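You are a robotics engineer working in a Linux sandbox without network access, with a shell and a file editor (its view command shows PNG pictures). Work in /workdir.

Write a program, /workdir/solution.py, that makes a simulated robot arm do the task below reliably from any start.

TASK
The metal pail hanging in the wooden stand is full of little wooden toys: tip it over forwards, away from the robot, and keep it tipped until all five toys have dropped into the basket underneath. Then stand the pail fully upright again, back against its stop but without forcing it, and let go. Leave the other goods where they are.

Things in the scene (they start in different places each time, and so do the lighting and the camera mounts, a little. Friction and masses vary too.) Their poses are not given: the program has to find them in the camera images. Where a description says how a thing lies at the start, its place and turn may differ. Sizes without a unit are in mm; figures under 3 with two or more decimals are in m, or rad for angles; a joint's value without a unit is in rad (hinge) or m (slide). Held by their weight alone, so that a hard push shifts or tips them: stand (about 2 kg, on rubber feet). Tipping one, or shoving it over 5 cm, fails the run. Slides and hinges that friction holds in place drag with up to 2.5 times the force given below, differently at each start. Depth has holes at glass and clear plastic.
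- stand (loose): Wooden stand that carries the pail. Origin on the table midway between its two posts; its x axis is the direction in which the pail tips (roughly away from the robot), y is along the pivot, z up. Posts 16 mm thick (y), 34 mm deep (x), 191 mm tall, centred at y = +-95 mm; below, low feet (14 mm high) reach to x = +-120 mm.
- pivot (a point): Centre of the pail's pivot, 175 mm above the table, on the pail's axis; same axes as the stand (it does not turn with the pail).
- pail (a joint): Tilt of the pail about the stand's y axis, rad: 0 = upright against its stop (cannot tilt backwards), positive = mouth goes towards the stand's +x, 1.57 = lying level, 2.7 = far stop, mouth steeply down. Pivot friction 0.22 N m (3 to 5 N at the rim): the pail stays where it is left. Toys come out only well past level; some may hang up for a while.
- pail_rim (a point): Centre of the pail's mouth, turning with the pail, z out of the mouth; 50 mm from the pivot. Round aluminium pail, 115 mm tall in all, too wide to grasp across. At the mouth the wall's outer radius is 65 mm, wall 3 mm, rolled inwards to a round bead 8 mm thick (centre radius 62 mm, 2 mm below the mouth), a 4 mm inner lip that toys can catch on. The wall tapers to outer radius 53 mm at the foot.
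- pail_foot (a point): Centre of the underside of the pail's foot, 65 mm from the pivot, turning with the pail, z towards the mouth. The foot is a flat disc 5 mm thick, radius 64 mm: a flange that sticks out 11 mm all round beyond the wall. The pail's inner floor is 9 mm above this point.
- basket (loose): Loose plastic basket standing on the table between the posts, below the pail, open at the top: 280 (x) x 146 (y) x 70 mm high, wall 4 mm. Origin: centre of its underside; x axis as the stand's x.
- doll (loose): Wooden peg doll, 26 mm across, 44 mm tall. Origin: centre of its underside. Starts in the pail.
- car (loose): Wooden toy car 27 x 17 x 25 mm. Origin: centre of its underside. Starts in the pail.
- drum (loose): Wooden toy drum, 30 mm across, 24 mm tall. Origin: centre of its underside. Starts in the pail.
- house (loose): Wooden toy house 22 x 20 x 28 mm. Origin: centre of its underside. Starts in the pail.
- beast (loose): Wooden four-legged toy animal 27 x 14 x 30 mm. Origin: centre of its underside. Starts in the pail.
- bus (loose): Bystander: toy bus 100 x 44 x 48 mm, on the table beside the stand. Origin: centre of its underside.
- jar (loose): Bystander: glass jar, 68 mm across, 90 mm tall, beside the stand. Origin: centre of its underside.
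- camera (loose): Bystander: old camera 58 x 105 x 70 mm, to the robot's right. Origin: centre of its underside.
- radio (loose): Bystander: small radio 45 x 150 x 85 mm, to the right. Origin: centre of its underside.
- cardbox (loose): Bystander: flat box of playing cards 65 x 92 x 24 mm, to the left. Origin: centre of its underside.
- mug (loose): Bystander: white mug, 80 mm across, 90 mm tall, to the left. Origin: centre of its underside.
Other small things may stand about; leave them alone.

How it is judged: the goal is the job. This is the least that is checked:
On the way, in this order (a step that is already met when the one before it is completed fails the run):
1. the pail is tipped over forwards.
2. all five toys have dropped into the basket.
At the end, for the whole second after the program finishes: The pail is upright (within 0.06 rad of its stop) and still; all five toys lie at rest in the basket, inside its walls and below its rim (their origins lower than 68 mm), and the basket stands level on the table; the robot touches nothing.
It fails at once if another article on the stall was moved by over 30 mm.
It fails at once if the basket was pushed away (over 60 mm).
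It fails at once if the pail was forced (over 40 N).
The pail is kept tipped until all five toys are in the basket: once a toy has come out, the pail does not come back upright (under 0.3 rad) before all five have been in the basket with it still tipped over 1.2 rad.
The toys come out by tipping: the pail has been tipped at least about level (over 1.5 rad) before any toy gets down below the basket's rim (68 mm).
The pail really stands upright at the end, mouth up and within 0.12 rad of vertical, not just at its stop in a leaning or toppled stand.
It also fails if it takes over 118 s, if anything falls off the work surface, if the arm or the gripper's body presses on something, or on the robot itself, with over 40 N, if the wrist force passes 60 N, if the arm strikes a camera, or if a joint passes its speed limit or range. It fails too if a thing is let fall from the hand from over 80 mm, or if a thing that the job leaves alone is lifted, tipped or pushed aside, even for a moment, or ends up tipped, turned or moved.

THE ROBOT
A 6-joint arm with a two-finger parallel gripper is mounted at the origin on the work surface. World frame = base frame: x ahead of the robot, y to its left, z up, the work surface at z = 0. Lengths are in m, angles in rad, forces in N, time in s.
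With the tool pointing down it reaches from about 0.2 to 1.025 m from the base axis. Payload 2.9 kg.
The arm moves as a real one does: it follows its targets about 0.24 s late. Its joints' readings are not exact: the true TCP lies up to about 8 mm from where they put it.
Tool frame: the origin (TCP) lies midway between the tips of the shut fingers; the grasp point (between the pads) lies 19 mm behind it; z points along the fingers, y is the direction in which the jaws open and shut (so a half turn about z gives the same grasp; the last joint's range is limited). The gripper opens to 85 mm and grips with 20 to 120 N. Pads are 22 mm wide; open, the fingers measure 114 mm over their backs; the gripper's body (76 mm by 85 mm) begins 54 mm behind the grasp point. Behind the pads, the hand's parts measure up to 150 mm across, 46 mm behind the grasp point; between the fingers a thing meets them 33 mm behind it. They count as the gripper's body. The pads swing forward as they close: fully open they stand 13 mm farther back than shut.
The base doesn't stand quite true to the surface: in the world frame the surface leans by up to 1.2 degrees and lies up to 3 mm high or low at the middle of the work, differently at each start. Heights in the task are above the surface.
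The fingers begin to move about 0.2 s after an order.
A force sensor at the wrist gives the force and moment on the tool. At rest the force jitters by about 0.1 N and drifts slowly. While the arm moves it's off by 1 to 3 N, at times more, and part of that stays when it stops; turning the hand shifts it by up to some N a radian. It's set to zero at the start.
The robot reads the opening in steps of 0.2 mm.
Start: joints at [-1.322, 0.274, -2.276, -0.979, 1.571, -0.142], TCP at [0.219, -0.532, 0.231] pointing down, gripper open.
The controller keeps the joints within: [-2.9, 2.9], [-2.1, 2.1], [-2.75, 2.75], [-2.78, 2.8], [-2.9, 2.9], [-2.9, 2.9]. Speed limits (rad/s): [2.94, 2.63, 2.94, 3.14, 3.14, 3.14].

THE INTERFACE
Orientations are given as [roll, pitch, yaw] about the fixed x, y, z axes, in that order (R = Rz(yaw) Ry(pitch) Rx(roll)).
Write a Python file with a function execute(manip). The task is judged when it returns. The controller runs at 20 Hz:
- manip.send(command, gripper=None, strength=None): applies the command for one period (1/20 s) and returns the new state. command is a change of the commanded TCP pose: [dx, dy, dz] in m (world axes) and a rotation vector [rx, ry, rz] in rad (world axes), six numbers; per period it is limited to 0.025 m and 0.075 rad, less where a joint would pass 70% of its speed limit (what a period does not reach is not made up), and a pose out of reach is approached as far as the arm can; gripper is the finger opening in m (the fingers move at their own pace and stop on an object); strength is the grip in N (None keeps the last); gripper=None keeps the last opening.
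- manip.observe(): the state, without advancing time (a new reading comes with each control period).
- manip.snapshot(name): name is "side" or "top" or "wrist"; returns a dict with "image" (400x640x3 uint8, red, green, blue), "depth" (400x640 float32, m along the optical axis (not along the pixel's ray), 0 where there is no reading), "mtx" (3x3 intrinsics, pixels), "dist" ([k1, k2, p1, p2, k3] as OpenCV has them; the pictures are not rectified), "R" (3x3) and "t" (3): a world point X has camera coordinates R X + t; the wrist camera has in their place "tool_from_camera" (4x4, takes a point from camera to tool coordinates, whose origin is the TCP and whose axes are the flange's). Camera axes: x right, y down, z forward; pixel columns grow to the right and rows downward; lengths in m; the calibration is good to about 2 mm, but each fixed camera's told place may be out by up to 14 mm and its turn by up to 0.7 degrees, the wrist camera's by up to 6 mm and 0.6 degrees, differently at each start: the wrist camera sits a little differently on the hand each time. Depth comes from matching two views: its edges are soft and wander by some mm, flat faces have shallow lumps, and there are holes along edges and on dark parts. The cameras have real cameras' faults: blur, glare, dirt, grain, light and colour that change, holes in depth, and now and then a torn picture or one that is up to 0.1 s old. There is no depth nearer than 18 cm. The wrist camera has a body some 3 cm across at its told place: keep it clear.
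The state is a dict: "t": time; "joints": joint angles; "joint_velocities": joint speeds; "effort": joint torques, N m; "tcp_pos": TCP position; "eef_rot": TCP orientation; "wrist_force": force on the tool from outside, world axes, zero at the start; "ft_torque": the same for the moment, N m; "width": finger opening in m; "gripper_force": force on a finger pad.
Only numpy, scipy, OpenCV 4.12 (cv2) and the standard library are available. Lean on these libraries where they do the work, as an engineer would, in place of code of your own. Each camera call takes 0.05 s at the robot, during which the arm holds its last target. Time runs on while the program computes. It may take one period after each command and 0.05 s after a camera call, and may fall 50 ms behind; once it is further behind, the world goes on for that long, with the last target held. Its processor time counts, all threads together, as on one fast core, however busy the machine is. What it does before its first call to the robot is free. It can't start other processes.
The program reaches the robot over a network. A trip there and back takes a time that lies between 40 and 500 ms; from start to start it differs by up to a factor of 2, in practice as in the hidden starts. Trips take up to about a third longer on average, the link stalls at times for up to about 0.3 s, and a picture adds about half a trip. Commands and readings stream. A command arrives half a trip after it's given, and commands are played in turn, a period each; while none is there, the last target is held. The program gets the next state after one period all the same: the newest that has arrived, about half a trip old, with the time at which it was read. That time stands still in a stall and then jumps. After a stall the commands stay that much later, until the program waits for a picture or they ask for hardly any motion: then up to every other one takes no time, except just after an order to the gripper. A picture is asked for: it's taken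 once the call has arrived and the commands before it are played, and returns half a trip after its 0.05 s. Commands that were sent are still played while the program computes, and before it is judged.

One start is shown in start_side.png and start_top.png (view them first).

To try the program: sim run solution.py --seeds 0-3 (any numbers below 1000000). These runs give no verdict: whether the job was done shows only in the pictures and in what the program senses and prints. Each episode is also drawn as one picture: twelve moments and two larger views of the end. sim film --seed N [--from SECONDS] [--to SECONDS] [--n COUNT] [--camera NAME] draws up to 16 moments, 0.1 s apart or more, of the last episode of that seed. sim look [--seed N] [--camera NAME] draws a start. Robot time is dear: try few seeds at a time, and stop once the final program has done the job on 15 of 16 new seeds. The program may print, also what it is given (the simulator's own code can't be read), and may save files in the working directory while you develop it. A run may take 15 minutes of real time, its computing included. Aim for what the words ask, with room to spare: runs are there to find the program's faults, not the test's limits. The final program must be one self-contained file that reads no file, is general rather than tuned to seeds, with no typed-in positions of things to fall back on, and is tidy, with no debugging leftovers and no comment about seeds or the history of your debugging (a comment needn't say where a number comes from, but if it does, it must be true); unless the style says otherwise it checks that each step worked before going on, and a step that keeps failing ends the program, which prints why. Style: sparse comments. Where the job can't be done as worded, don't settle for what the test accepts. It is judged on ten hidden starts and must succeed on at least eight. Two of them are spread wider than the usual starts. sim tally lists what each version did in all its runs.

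View /workdir/start_side.png

View /workdir/start_top.png

```bash
cd /workdir; ls -la; sim --help; sim run --help; sim look --help; sim film --help; nproc; python3 -c "import matplotlib; print('mpl')"
```

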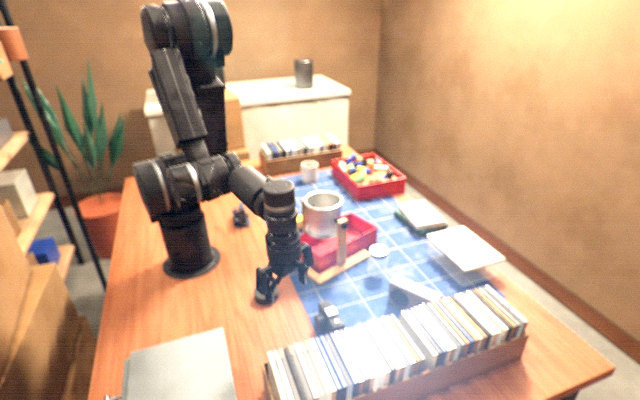

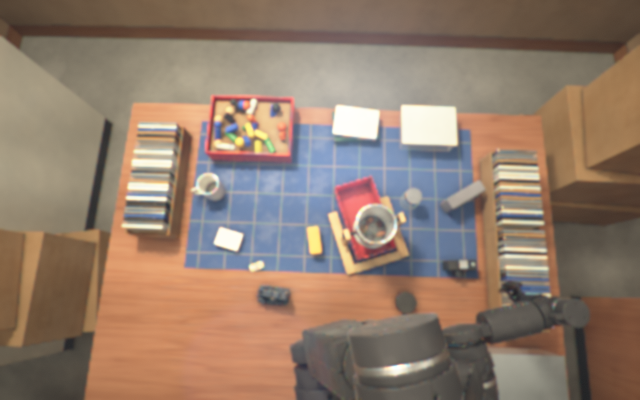

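```text
total 692
drwxr-xr-x  3 agent agent   4096 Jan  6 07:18 .
drwxr-xr-x 23 root  root    4096 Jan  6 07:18 ..
drwxr-xr-x  2 agent agent   4096 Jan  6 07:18 pics
-rw-r--r--  1 agent agent 425952 Jan  1  1970 start_side.png
-rw-r--r--  1 agent agent 267776 Jan  1  1970 start_top.png
usage: sim [-h] {run,look,film,tally} ...

positional arguments:
  {run,look,film,tally}

options:
  -h, --help            show this help message and exit
usage: sim run [-h] [--seeds SEEDS] [--film] program

positional arguments:
  program

options:
  -h, --help     show this help message and exit
  --seeds SEEDS
  --film
usage: sim look [-h] [--seed SEED] [--camera CAMERA]

options:
  -h, --help       show this help message and exit
  --seed SEED
  --camera CAMERA
usage: sim film [-h] [--seed SEED] [--from START] [--to STOP] [--n N]
                [--camera CAMERA]

options:
  -h, --help       show this help message and exit
  --seed SEED
  --from START
  --to STOP
  --n N
  --camera CAMERA
4
Traceback (most recent call last):
  File "<string>", line 1, in <module>
    import matplotlib; print('mpl')
    ^^^^^^^^^^^^^^^^^
ModuleNotFoundError: No module named 'matplotlib'
```

```bash
cd /workdir; for s in 1 2 3 4; do sim look --seed $s; done; sim look --seed 1 --camera wrist; ls pics; sim tally; python3 -c "import numpy, scipy, cv2; print(numpy.__version__, scipy.__version__, cv2.__version__)"
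```

```text
picture: /workdir/pics/look_1.png
picture: /workdir/pics/look_2.png
picture: /workdir/pics/look_3.png
picture: /workdir/pics/look_4.png
picture: /workdir/pics/look_5.png
look_1.png
look_2.png
look_3.png
look_4.png
look_5.png
no runs yet
2.3.5 1.16.1 4.12.0
```

View /workdir/pics/look_1.png

View /workdir/pics/look_2.png

View /workdir/pics/look_3.png

View /workdir/pics/look_5.png

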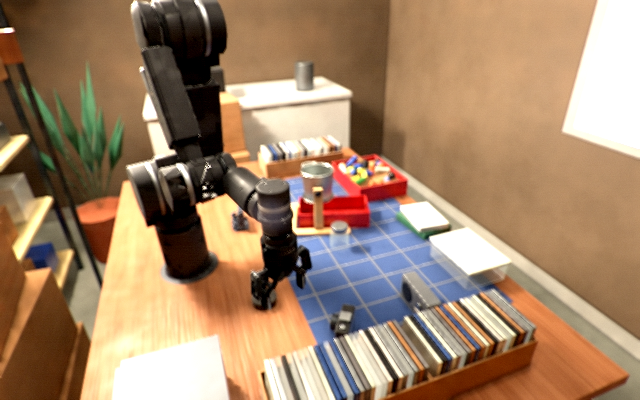

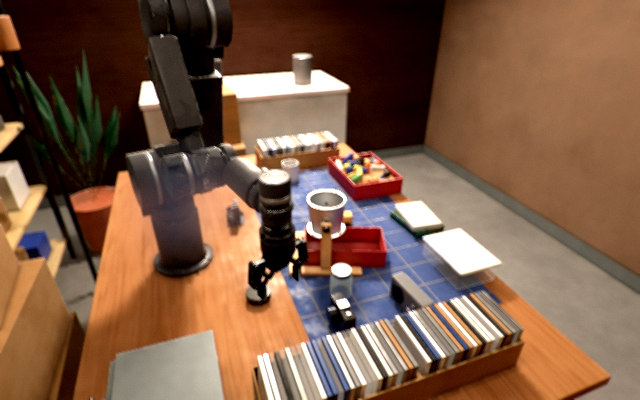

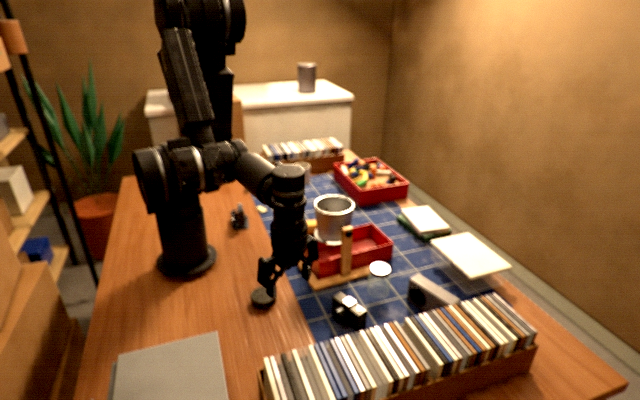

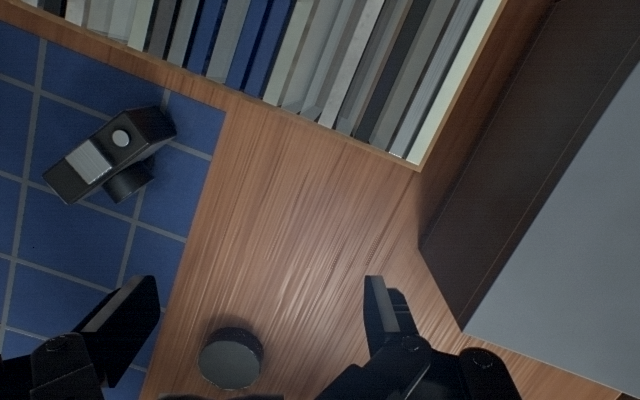

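```bash
mkdir -p /workdir/data; cd /workdir; cat > ex1.py <<'E'
import numpy as np, pickle, time, os
from scipy.spatial.transform import Rotation as Ro
def execute(m):
    s=m.observe(); print(s)
    log=[]; snaps=[]
    P=np.array(s['tcp_pos']); R=Ro.from_euler('xyz',s['eef_rot'])
    def go(p,r,v=0.3,w=0.9,g=None):
        nonlocal P,R
        d=np.array(p)-P; rv=(r*R.inv()).as_rotvec()
        n=int(max(np.linalg.norm(d)/v,np.linalg.norm(rv)/w,0.3)*20*1.5)
        u=np.linspace(0,1,n+1); u=u*u*(3-2*u)
        for k in np.diff(u):
            st=m.send(np.r_[d*k,rv*k],gripper=g); P=P+d*k; R=Ro.from_rotvec(rv*k)*R
            log.append((P.copy(),R.as_rotvec(),st))
        for k in range(20): log.append((P.copy(),R.as_rotvec(),m.send(np.zeros(6))))
    def snap(n):
        d=m.snapshot(n); d['name']=n; d['state']=m.observe(); snaps.append(d)
    snap('top');snap('side');snap('wrist')
    T=snaps[-1]['tool_from_camera']; print(np.round(T,4)); print(R.as_matrix())
    R0=R
    go(P+[0,0,0.17],R,g=0.0)
    snap('wrist')
    go([0.42,-0.05,0.42],Ro.from_euler('z',1.18)*R0)
    snap('wrist')
    go([0.42,-0.05,0.42],Ro.from_euler('y',0.3)*Ro.from_euler('x',0.2)*Ro.from_euler('z',1.18+0.5)*R0)
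    snap('wrist')
    i=len(os.listdir('data'))
    pickle.dump((log,snaps),open('data/ex1_%d.pkl'%i,'wb'))
E
sim run ex1.py --seeds 0
```

```text
seed 0: ran (11.72 s)
  peaks (forces smoothed over 0.04 s; joint_speed as a share of its limit): {'wrist_N': 1.24, 'joint_speed': 0.28}
  printed:
    {'t': 0.0, 'joints': array([-1.3223041 ,  0.27428689, -2.27617538, -0.97846592,  1.57079982,
           -0.14232238]), 'joint_velocities': array([ 9.20739151e-04, -6.53241196e-04, -2.01212384e-03, -1.10280788e-03,
           -1.47536107e-03,  4.81127998e-05]), 'effort': array([-2.47408955e-01, -4.94928253e+01,  2.01354289e+01, -6.35954912e+00,
           -1.36084182e-03,  4.58732483e-03]), 'tcp_pos': array([ 0.21890988, -0.53128264,  0.23080066]), 'eef_rot': array([-3.14141898e+00,  1.18739557e-03, -1.17998162e+00]), 'wrist_force': array([0., 0., 0.]), 'ft_torque': array([-3.11766288e-05, -4.38665128e-04,  2.65353098e-04]), 'gripper_force': 0.0, 'width': 0.0855}
    [[ 8.000e-04 -9.491e-01 -3.151e-01  8.110e-02]
     [ 1.000e+00  6.000e-04  9.000e-04  2.030e-02]
     [-7.000e-04 -3.151e-01  9.491e-01 -1.429e-01]
     [ 0.000e+00  0.000e+00  0.000e+00  1.000e+00]]
    [[ 3.80941553e-01 -9.24599074e-01 -2.91753272e-04]
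     [-9.24598358e-01 -3.80941625e-01  1.16402271e-03]
     [-1.18739529e-03 -1.73670024e-04 -9.99999280e-01]]
seed 0 drawn, picture: /workdir/pics/film_1_0.png
1 run
```

```bash
cd /workdir; cat > v.py <<'E'
import pickle,sys,numpy as np,cv2
np.set_printoptions(precision=4,suppress=True,linewidth=160)
log,snaps=pickle.load(open(sys.argv[1],'rb'))
rows=[]
for s in snaps:
    print(s['name'],s['mtx'].ravel(),s['dist'])
    if 'R' in s: print(-s['R'].T@s['t'], s['R'][2])
    else: print(s['state']['tcp_pos'],s['state']['joints'])
    d=s['depth']; lo,hi=np.percentile(d[d>0],[0.5,80])
    c=cv2.applyColorMap(np.clip((d-lo)/(hi-lo)*255,0,255).astype('u1'),cv2.COLORMAP_TURBO); c[d==0]=0
    rows.append(np.hstack([s['image'][...,::-1],c]))
cv2.imwrite('a.png',np.vstack(rows[:3])); cv2.imwrite('b.png',np.vstack(rows[3:]))
for P,r,st in log[::4]: print(round(st['t'],2),P,st['tcp_pos']-P,st['wrist_force'],st['width'])
E
python3 v.py data/ex1_0.pkl
```

View /workdir/a.png

View /workdir/b.png

```text
top [337.1429   0.     324.3571   0.     337.1429 218.0714   0.       0.       1.    ] [-0.015  0.     0.     0.     0.   ]
[ 0.2502 -0.011   1.2667] [ 0.2245  0.0069 -0.9744]
side [384.2167   0.     321.6667   0.     384.0944 199.2389   0.       0.       1.    ] [ 0.0076 -0.0499 -0.0001 -0.0005  0.0331]
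[ 0.0842 -1.1941  0.7913] [ 0.2938  0.8414 -0.4537]
wrist [360.7111   0.     319.5      0.     361.6667 199.5      0.       0.       1.    ] [-0.0665  0.06    0.      0.      0.    ]
[ 0.2189 -0.5313  0.2308] [-1.3223  0.2743 -2.2762 -0.9785  1.5708 -0.1423]
wrist [360.7111   0.     319.5      0.     361.6667 199.5      0.       0.       1.    ] [-0.0665  0.06    0.      0.      0.    ]
[ 0.219  -0.5316  0.4012] [-1.3223 -0.0119 -2.0083 -0.4254  1.5708 -0.1423]
wrist [360.7111   0.     319.5      0.     361.6667 199.5      0.       0.       1.    ] [-0.0665  0.06    0.      0.      0.    ]
[ 0.4201 -0.0503  0.4204] [-0.3132 -0.4027 -2.2371 -0.2635  1.5708 -0.3132]
wrist [360.7111   0.     319.5      0.     361.6667 199.5      0.       0.       1.    ] [-0.0665  0.06    0.      0.      0.    ]
[ 0.4201 -0.0503  0.4205] [-0.3593 -0.2214 -1.9376  0.2039  1.6549 -0.8438]
1.4 [ 0.2189 -0.5313  0.2325] [ 0.      0.     -0.0017] [ 0.0714  0.0433 -0.0738] 0.0855
1.6 [ 0.2189 -0.5313  0.2663] [ 0.      0.     -0.0355] [-0.0454  0.1527 -0.1775] 0.0855
1.8 [ 0.2189 -0.5313  0.3233] [-0.      0.     -0.0925] [ 0.0943 -0.0222  0.1098] 0.0855
2.0 [ 0.2189 -0.5313  0.377 ] [-0.0008  0.0032 -0.137 ] [ 0.0935  0.0014 -0.7879] 0.06625
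2.2 [ 0.2189 -0.5313  0.4008] [-0.0003  0.0011 -0.1179] [-1.6304 -0.6112 -0.0736] 0.03625
2.4 [ 0.2189 -0.5313  0.4008] [ 0.0002 -0.0006 -0.0628] [ 0.0031 -0.2297 -0.9934] 0.00475
2.6 [ 0.2189 -0.5313  0.4008] [ 0.0004 -0.0015 -0.0177] [-0.528  -0.8828  0.6661] 0.0
2.8 [ 0.2189 -0.5313  0.4008] [ 0.0001 -0.0003 -0.0041] [ 0.3032  0.0824 -0.3932] 0.0
3.0 [ 0.2189 -0.5313  0.4008] [-0.      0.0001 -0.0024] [-0.2153 -0.6245 -0.0036] 0.0
3.2 [ 0.2189 -0.5313  0.4008] [ 0.     -0.0002 -0.0004] [-0.0325 -0.2254 -0.1701] 0.0
3.9 [ 0.2223 -0.5232  0.4011] [-0.0033 -0.0084  0.0001] [-0.0314 -0.1129 -0.3082] 0.0
4.1 [ 0.2317 -0.5006  0.402 ] [-0.0127 -0.031  -0.0008] [-0.104  -0.112  -0.2025] 0.0
4.3 [ 0.2461 -0.4662  0.4034] [-0.0268 -0.0648  0.    ] [-0.1393 -0.4492 -0.1484] 0.0
4.5 [ 0.2643 -0.4226  0.4051] [-0.0387 -0.0948 -0.0004] [-0.2132 -0.224  -0.7375] 0.0
4.7 [ 0.2853 -0.3725  0.4071] [-0.0481 -0.1162 -0.0037] [-1.053  -1.7463  0.2804] 0.0
4.9 [ 0.3079 -0.3184  0.4093] [-0.0546 -0.133  -0.004 ] [ 0.0341 -1.2715  0.6851] 0.0
5.1 [ 0.331  -0.2629  0.4115] [-0.0586 -0.143  -0.0044] [-3.1452  0.2296 -2.0278] 0.0
5.3 [ 0.3536 -0.2088  0.4137] [-0.0597 -0.1459 -0.0044] [-0.5005 -1.3835 -0.7664] 0.0
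5.5 [ 0.3746 -0.1587  0.4157] [-0.0579 -0.1419 -0.0041] [-3.6982 -1.5703  0.4319] 0.0
5.7 [ 0.3928 -0.1151  0.4174] [-0.0533 -0.1308 -0.0036] [-2.3866 -1.1197  1.3429] 0.0
5.9 [ 0.4072 -0.0807  0.4188] [-0.0459 -0.1127 -0.0028] [-2.6605 -3.0198  1.6025] 0.0
6.1 [ 0.4166 -0.0581  0.4197] [-0.0364 -0.087  -0.0032] [-2.3033 -0.0244  0.6696] 0.0
6.3 [ 0.42 -0.05  0.42] [-0.0263 -0.0531 -0.0033] [-4.9754 -2.6177  0.0758] 0.0
6.5 [ 0.42 -0.05  0.42] [-0.0151 -0.0223 -0.0015] [-5.1096 -1.5148 -0.6088] 0.0
6.7 [ 0.42 -0.05  0.42] [-0.0062 -0.0054 -0.0006] [-2.1869 -1.2227  0.7136] 0.0
6.9 [ 0.42 -0.05  0.42] [-0.0015 -0.0014 -0.0002] [-4.0194 -1.452   0.5205] 0.0
7.1 [ 0.42 -0.05  0.42] [-0.0006 -0.0008  0.0001] [-3.7653 -1.2132  0.0853] 0.0
7.3 [ 0.42 -0.05  0.42] [-0.0001 -0.0005  0.0004] [-3.7179 -1.3433 -0.1578] 0.0
8.01 [ 0.42 -0.05  0.42] [ 0.0001 -0.0003  0.0004] [-3.6693 -1.4149 -0.0543] 0.0
8.21 [ 0.42 -0.05  0.42] [ 0.0001 -0.0003  0.0005] [-3.7752 -1.2701 -0.0136] 0.0
8.41 [ 0.42 -0.05  0.42] [0.0006 0.0007 0.0011] [-4.0332 -1.5588  0.2597] 0.0
8.61 [ 0.42 -0.05  0.42] [0.0006 0.0016 0.0009] [-4.0208 -2.7646 -0.8302] 0.0
8.81 [ 0.42 -0.05  0.42] [0.0012 0.0012 0.0013] [-3.675  -2.0527 -0.1546] 0.0
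9.01 [ 0.42 -0.05  0.42] [0.002  0.0007 0.0015] [-3.9193 -2.8079  1.7066] 0.0
9.21 [ 0.42 -0.05  0.42] [0.0028 0.0004 0.0016] [-4.4318 -3.7798  0.574 ] 0.0
9.41 [ 0.42 -0.05  0.42] [0.0006 0.0005 0.0004] [-4.3363 -2.985   1.4588] 0.0
9.61 [ 0.42 -0.05  0.42] [ 0.     -0.0001  0.0007] [-3.779  -3.2393  1.2748] 0.0
```

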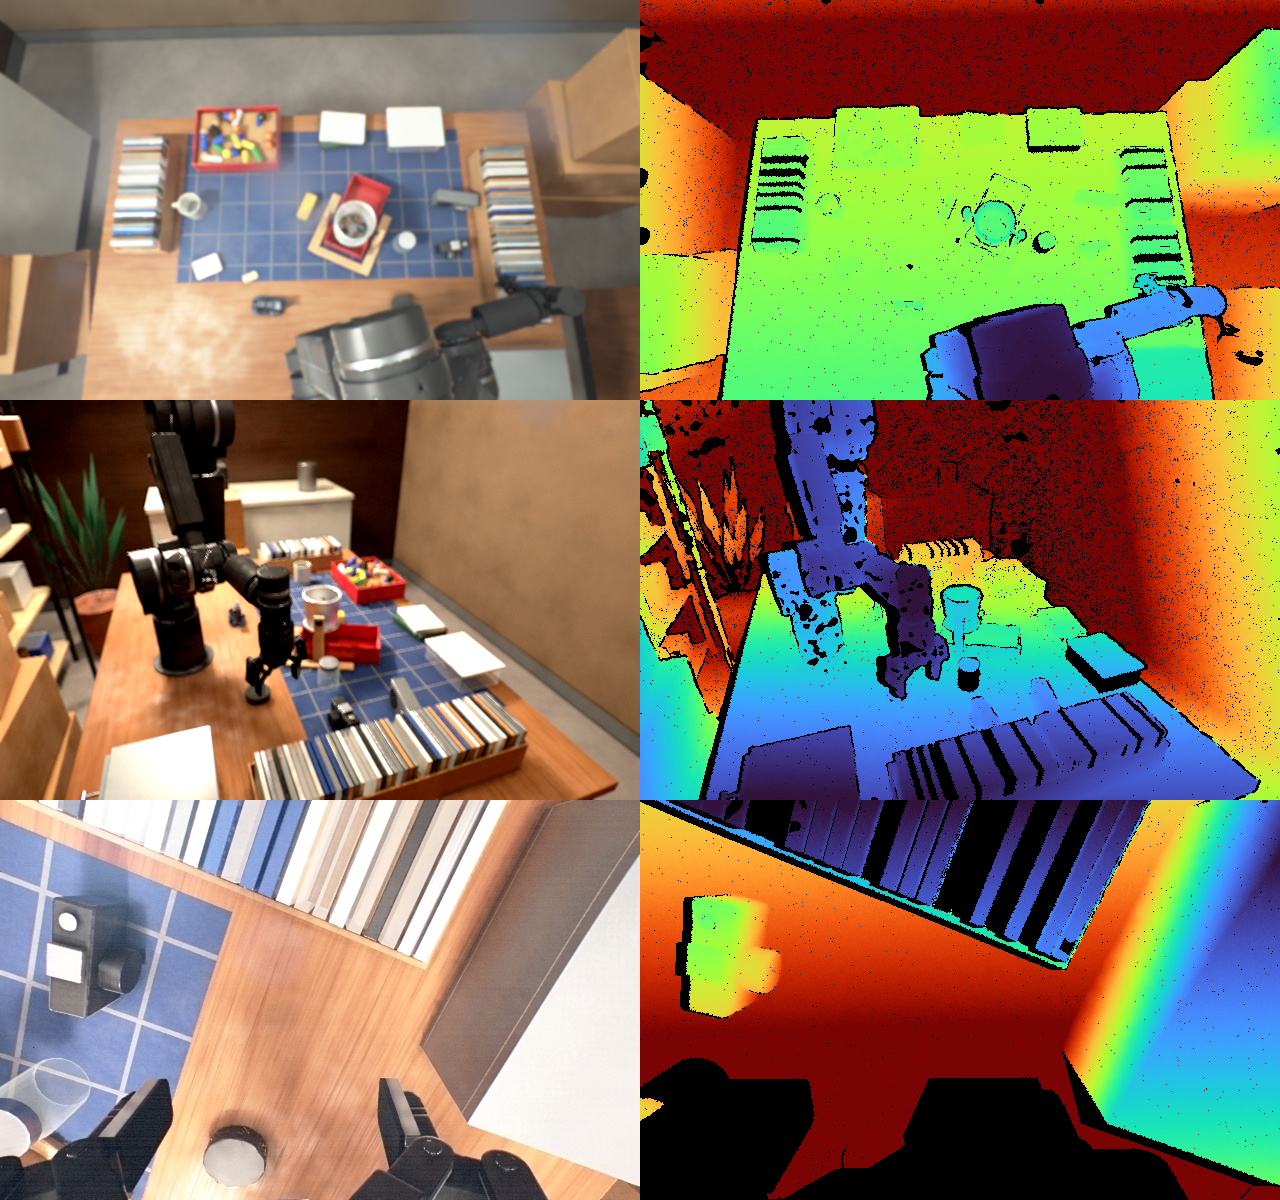

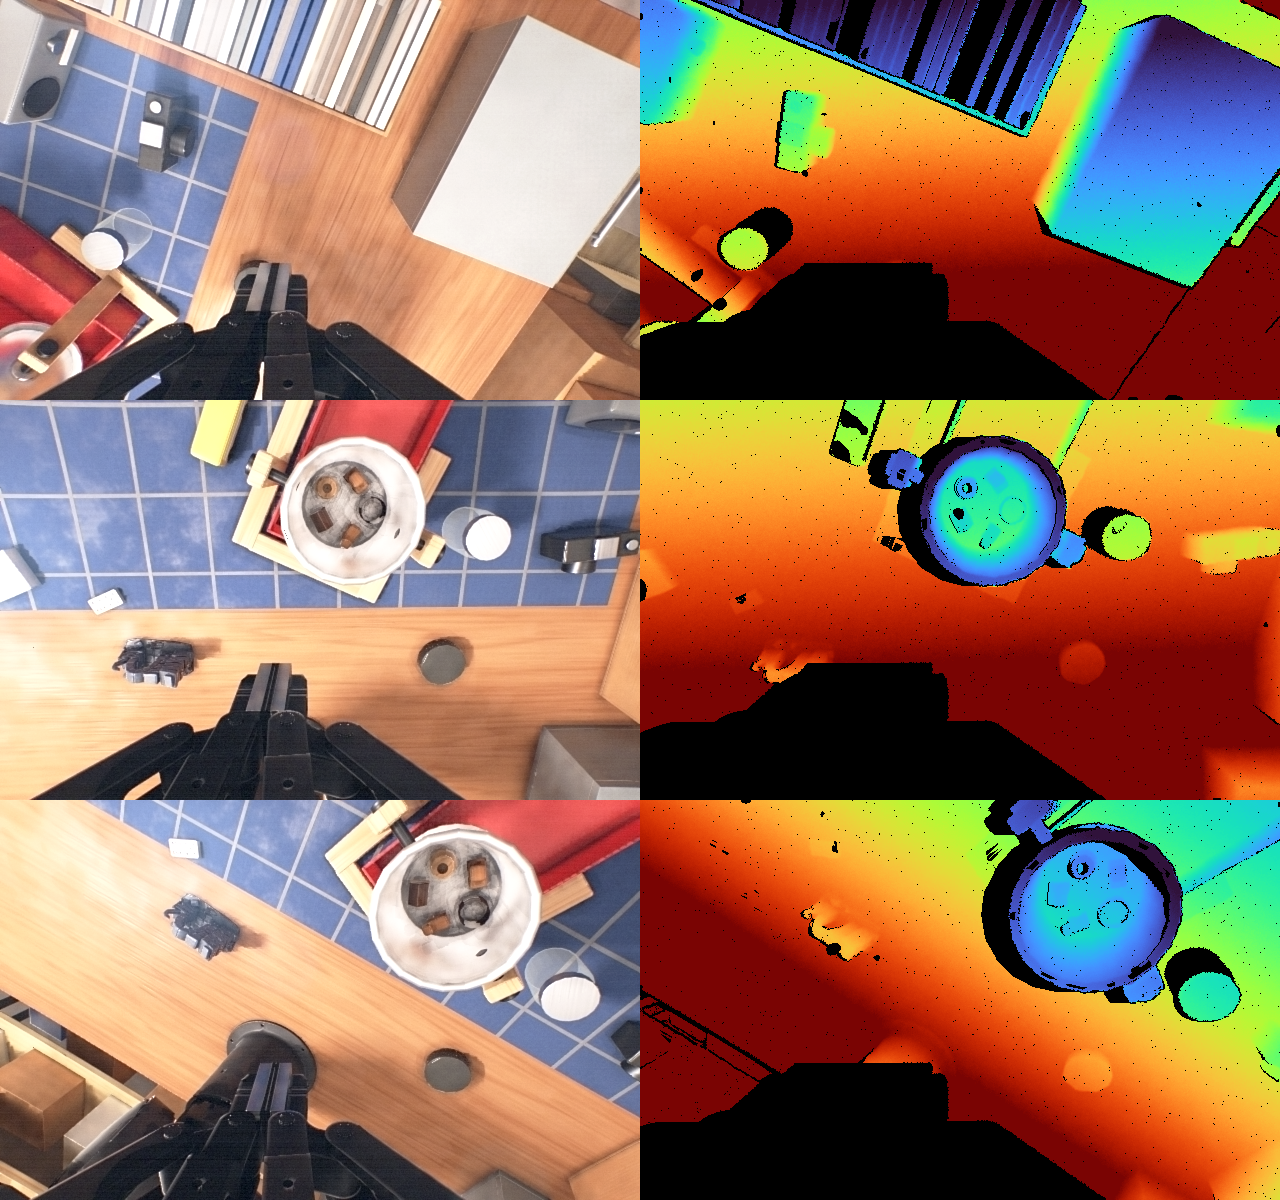

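```bash
cd /workdir; cat > kin.py <<'E'
import pickle,numpy as np
from scipy.spatial.transform import Rotation as Ro
from scipy.optimize import least_squares
np.set_printoptions(precision=4,suppress=True,linewidth=160)
def fk(q,p,full=False):
    Rz=Ro.from_euler('z',q[0]); ry=lambda a:Ro.from_euler('y',a)
    a1=q[1];a2=q[1]-q[2];a3=a2+q[3]
    P0=np.array([p[7],p[3],p[0]]); P1=P0+ry(a1).apply([p[8],0,p[1]]); P2=P1+ry(a2).apply([p[9],0,p[2]]); P3=P2+ry(a3).apply([0,0,p[4]])
    Rt=ry(a3)*Ro.from_euler('z',SG*(q[4]-np.pi/2))*ry(-np.pi/2)*Ro.from_euler('x',np.pi)*Ro.from_euler('z',q[5])
    P4=P3+Rt.apply([0,0,p[5]])
    if full: return Rz.apply([P0,P1,P2,P3,P4])
    return Rz.apply(P4),Rz*Rt
SG=1
if __name__=='__main__':
  log,snaps=pickle.load(open('data/ex1_0.pkl','rb'))
  for SG in (1,-1):
    def res(p):
        r=[]
        for _,_,s in log[::3]:
            P,R=fk(s['joints'],p); r+=list(P-s['tcp_pos'])+list((R*Ro.from_euler('xyz',s['eef_rot']).inv()).as_rotvec())
        return np.r_[r,1e-3*p[6:]]
    o=least_squares(res,[.2,.5,.4,.08,.1,.3,0,0,0,0]); print(SG,o.x,np.abs(o.fun).max())
E
python3 kin.py; for s in 1 2 3 4 5 6 7 8 9 10 11 12; do sim look --seed $s --camera top; done | awk '{print $2}' > l.txt
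python3 -c "
import cv2,numpy as np
im=[cv2.imread(f.strip())[80:330,160:520] for f in open('l.txt')]
cv2.imwrite('a.png',np.vstack([np.hstack(im[i:i+4]) for i in (0,4,8)]))"
```

View /workdir/a.png

```text
1 [ 0.3215  0.458   0.3667  0.0815  0.2407  0.2269 -0.      0.     -0.     -0.    ] 4.955324484079426e-10
-1 [ 0.2686  0.4393  0.3643  0.0866  0.2402  0.1797  0.     -0.001  -0.0127 -0.0281] 0.1477510786997753
```

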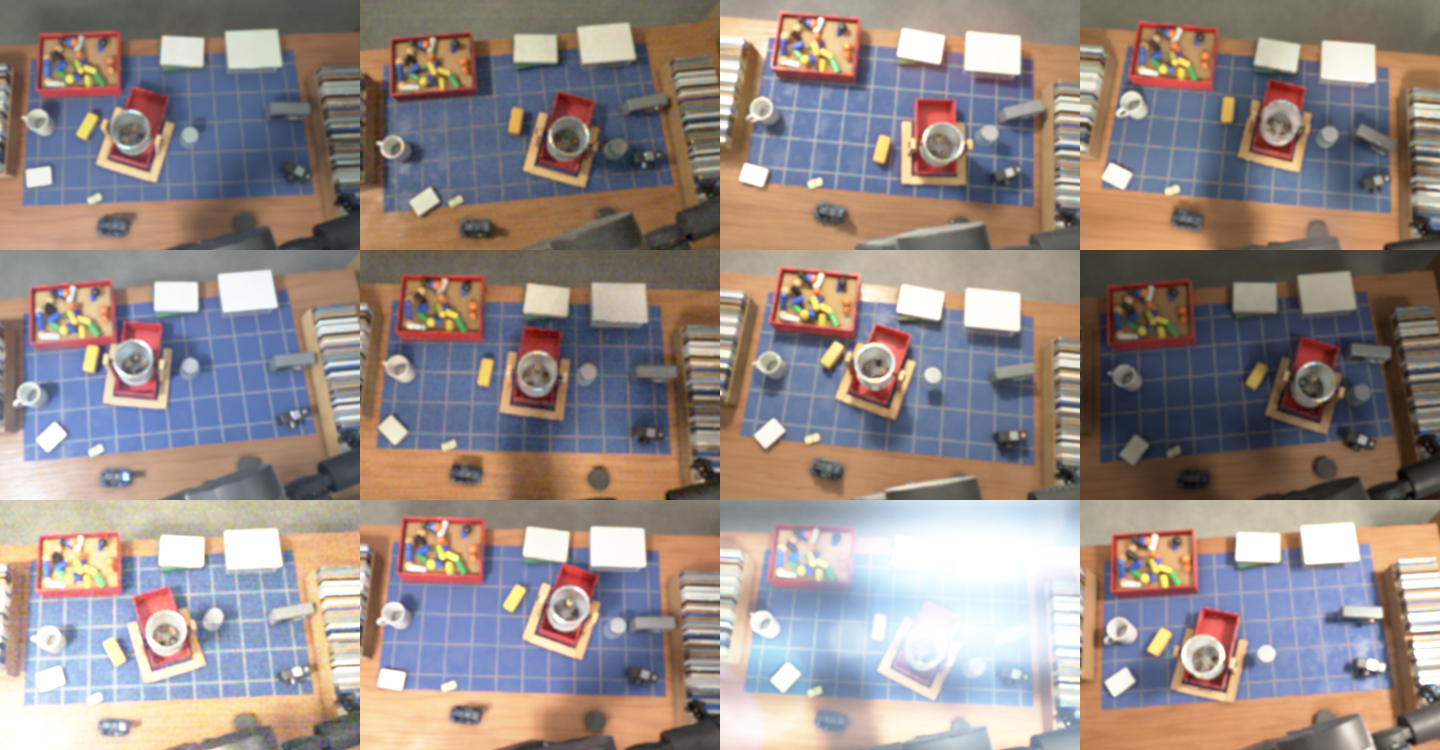

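```bash
cd /workdir; cat > t1.py <<'E'
import pickle,numpy as np,cv2
from scipy.spatial.transform import Rotation as Ro
from scipy.optimize import least_squares
np.set_printoptions(precision=4,suppress=True,linewidth=160)
log,snaps=pickle.load(open('data/ex1_0.pkl','rb'))
def cloud(s):
    d=s['depth']; v,u=np.nonzero(d>0)
    n=cv2.undistortPoints(np.c_[u,v].astype('f4')[:,None],s['mtx'],s['dist'])[:,0]
    X=np.c_[n,np.ones(len(n))]*d[v,u][:,None]
    if 'R' in s: return (X-s['t'])@s['R']
    T=s['tool_from_camera']; st=s['state']
    return Ro.from_euler('xyz',st['eef_rot']).apply(X@T[:3,:3].T+T[:3,3])+st['tcp_pos']
out=[]
for i in (0,4,5):
    X=cloud(snaps[i])
    m=(X[:,2]>0.21)&(X[:,2]<0.25)&(np.hypot(X[:,0]-.48,X[:,1]+.08)<.15)
    o=least_squares(lambda c:np.hypot(*(X[m,:2]-c[:2]).T)-c[2],[.48,-.08,.06],loss='soft_l1',f_scale=.002).x
    t=(abs(X[:,2])<0.015)&(np.hypot(X[:,0]-.48,X[:,1]+.08)<.3)
    pl=least_squares(lambda p:(X[t,:2]-o[:2])@p[:2]+p[2]-X[t,2],[0,0,0],loss='cauchy',f_scale=.001)
    print(o,m.sum(),pl.x,np.median(abs(pl.fun)))
    Y=X-[o[0],o[1],pl.x[2]]; Y[:,2]-=Y[:,:2]@pl.x[:2];  Y[:,:2]+=Y[:,2:]*pl.x[:2]-0.22*pl.x[:2]
    Y=Y[np.hypot(Y[:,0],Y[:,1])<.22]
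    a=np.zeros((750,400,3),'u1'); r=np.hypot(Y[:,0],Y[:,1])
    for z in (0,.07,.119,.175,.191,.225): a[int(720-z*3000)]=60
    for x in (.05,.062,.065,.087,.103): a[:,int(x*3000)]=60
    k=(r<.13)&(Y[:,2]<.24)&(Y[:,2]>-.009); a[(720-Y[k,2]*3000).astype(int),(r[k]*3000).astype(int)]=255
    b=np.zeros((750,400,3),'u1'); Y=Y[np.argsort(Y[:,2])]; Y=Y[abs(Y[:,1])<.13]
    c=cv2.applyColorMap(np.clip(Y[:,2]/.24*255,0,255).astype('u1'),cv2.COLORMAP_TURBO)[:,0]
    b[(375-Y[:,0]*1500).astype(int),(200-Y[:,1]*1500).astype(int)]=c
    out.append(np.vstack([a,b[100:650]]))
cv2.imwrite('a.png',np.hstack(out))
E
python3 t1.py
```

View /workdir/a.png

```text
[ 0.4781 -0.0981  0.0603] 251 [-0.0011  0.0111  0.0078] 0.002579400610231303
[ 0.4719 -0.1005  0.0608] 4135 [0.0136 0.0118 0.0083] 0.0008601359140886604
[ 0.4736 -0.1026  0.061 ] 5536 [0.0152 0.0119 0.0081] 0.0009899198173232778
```

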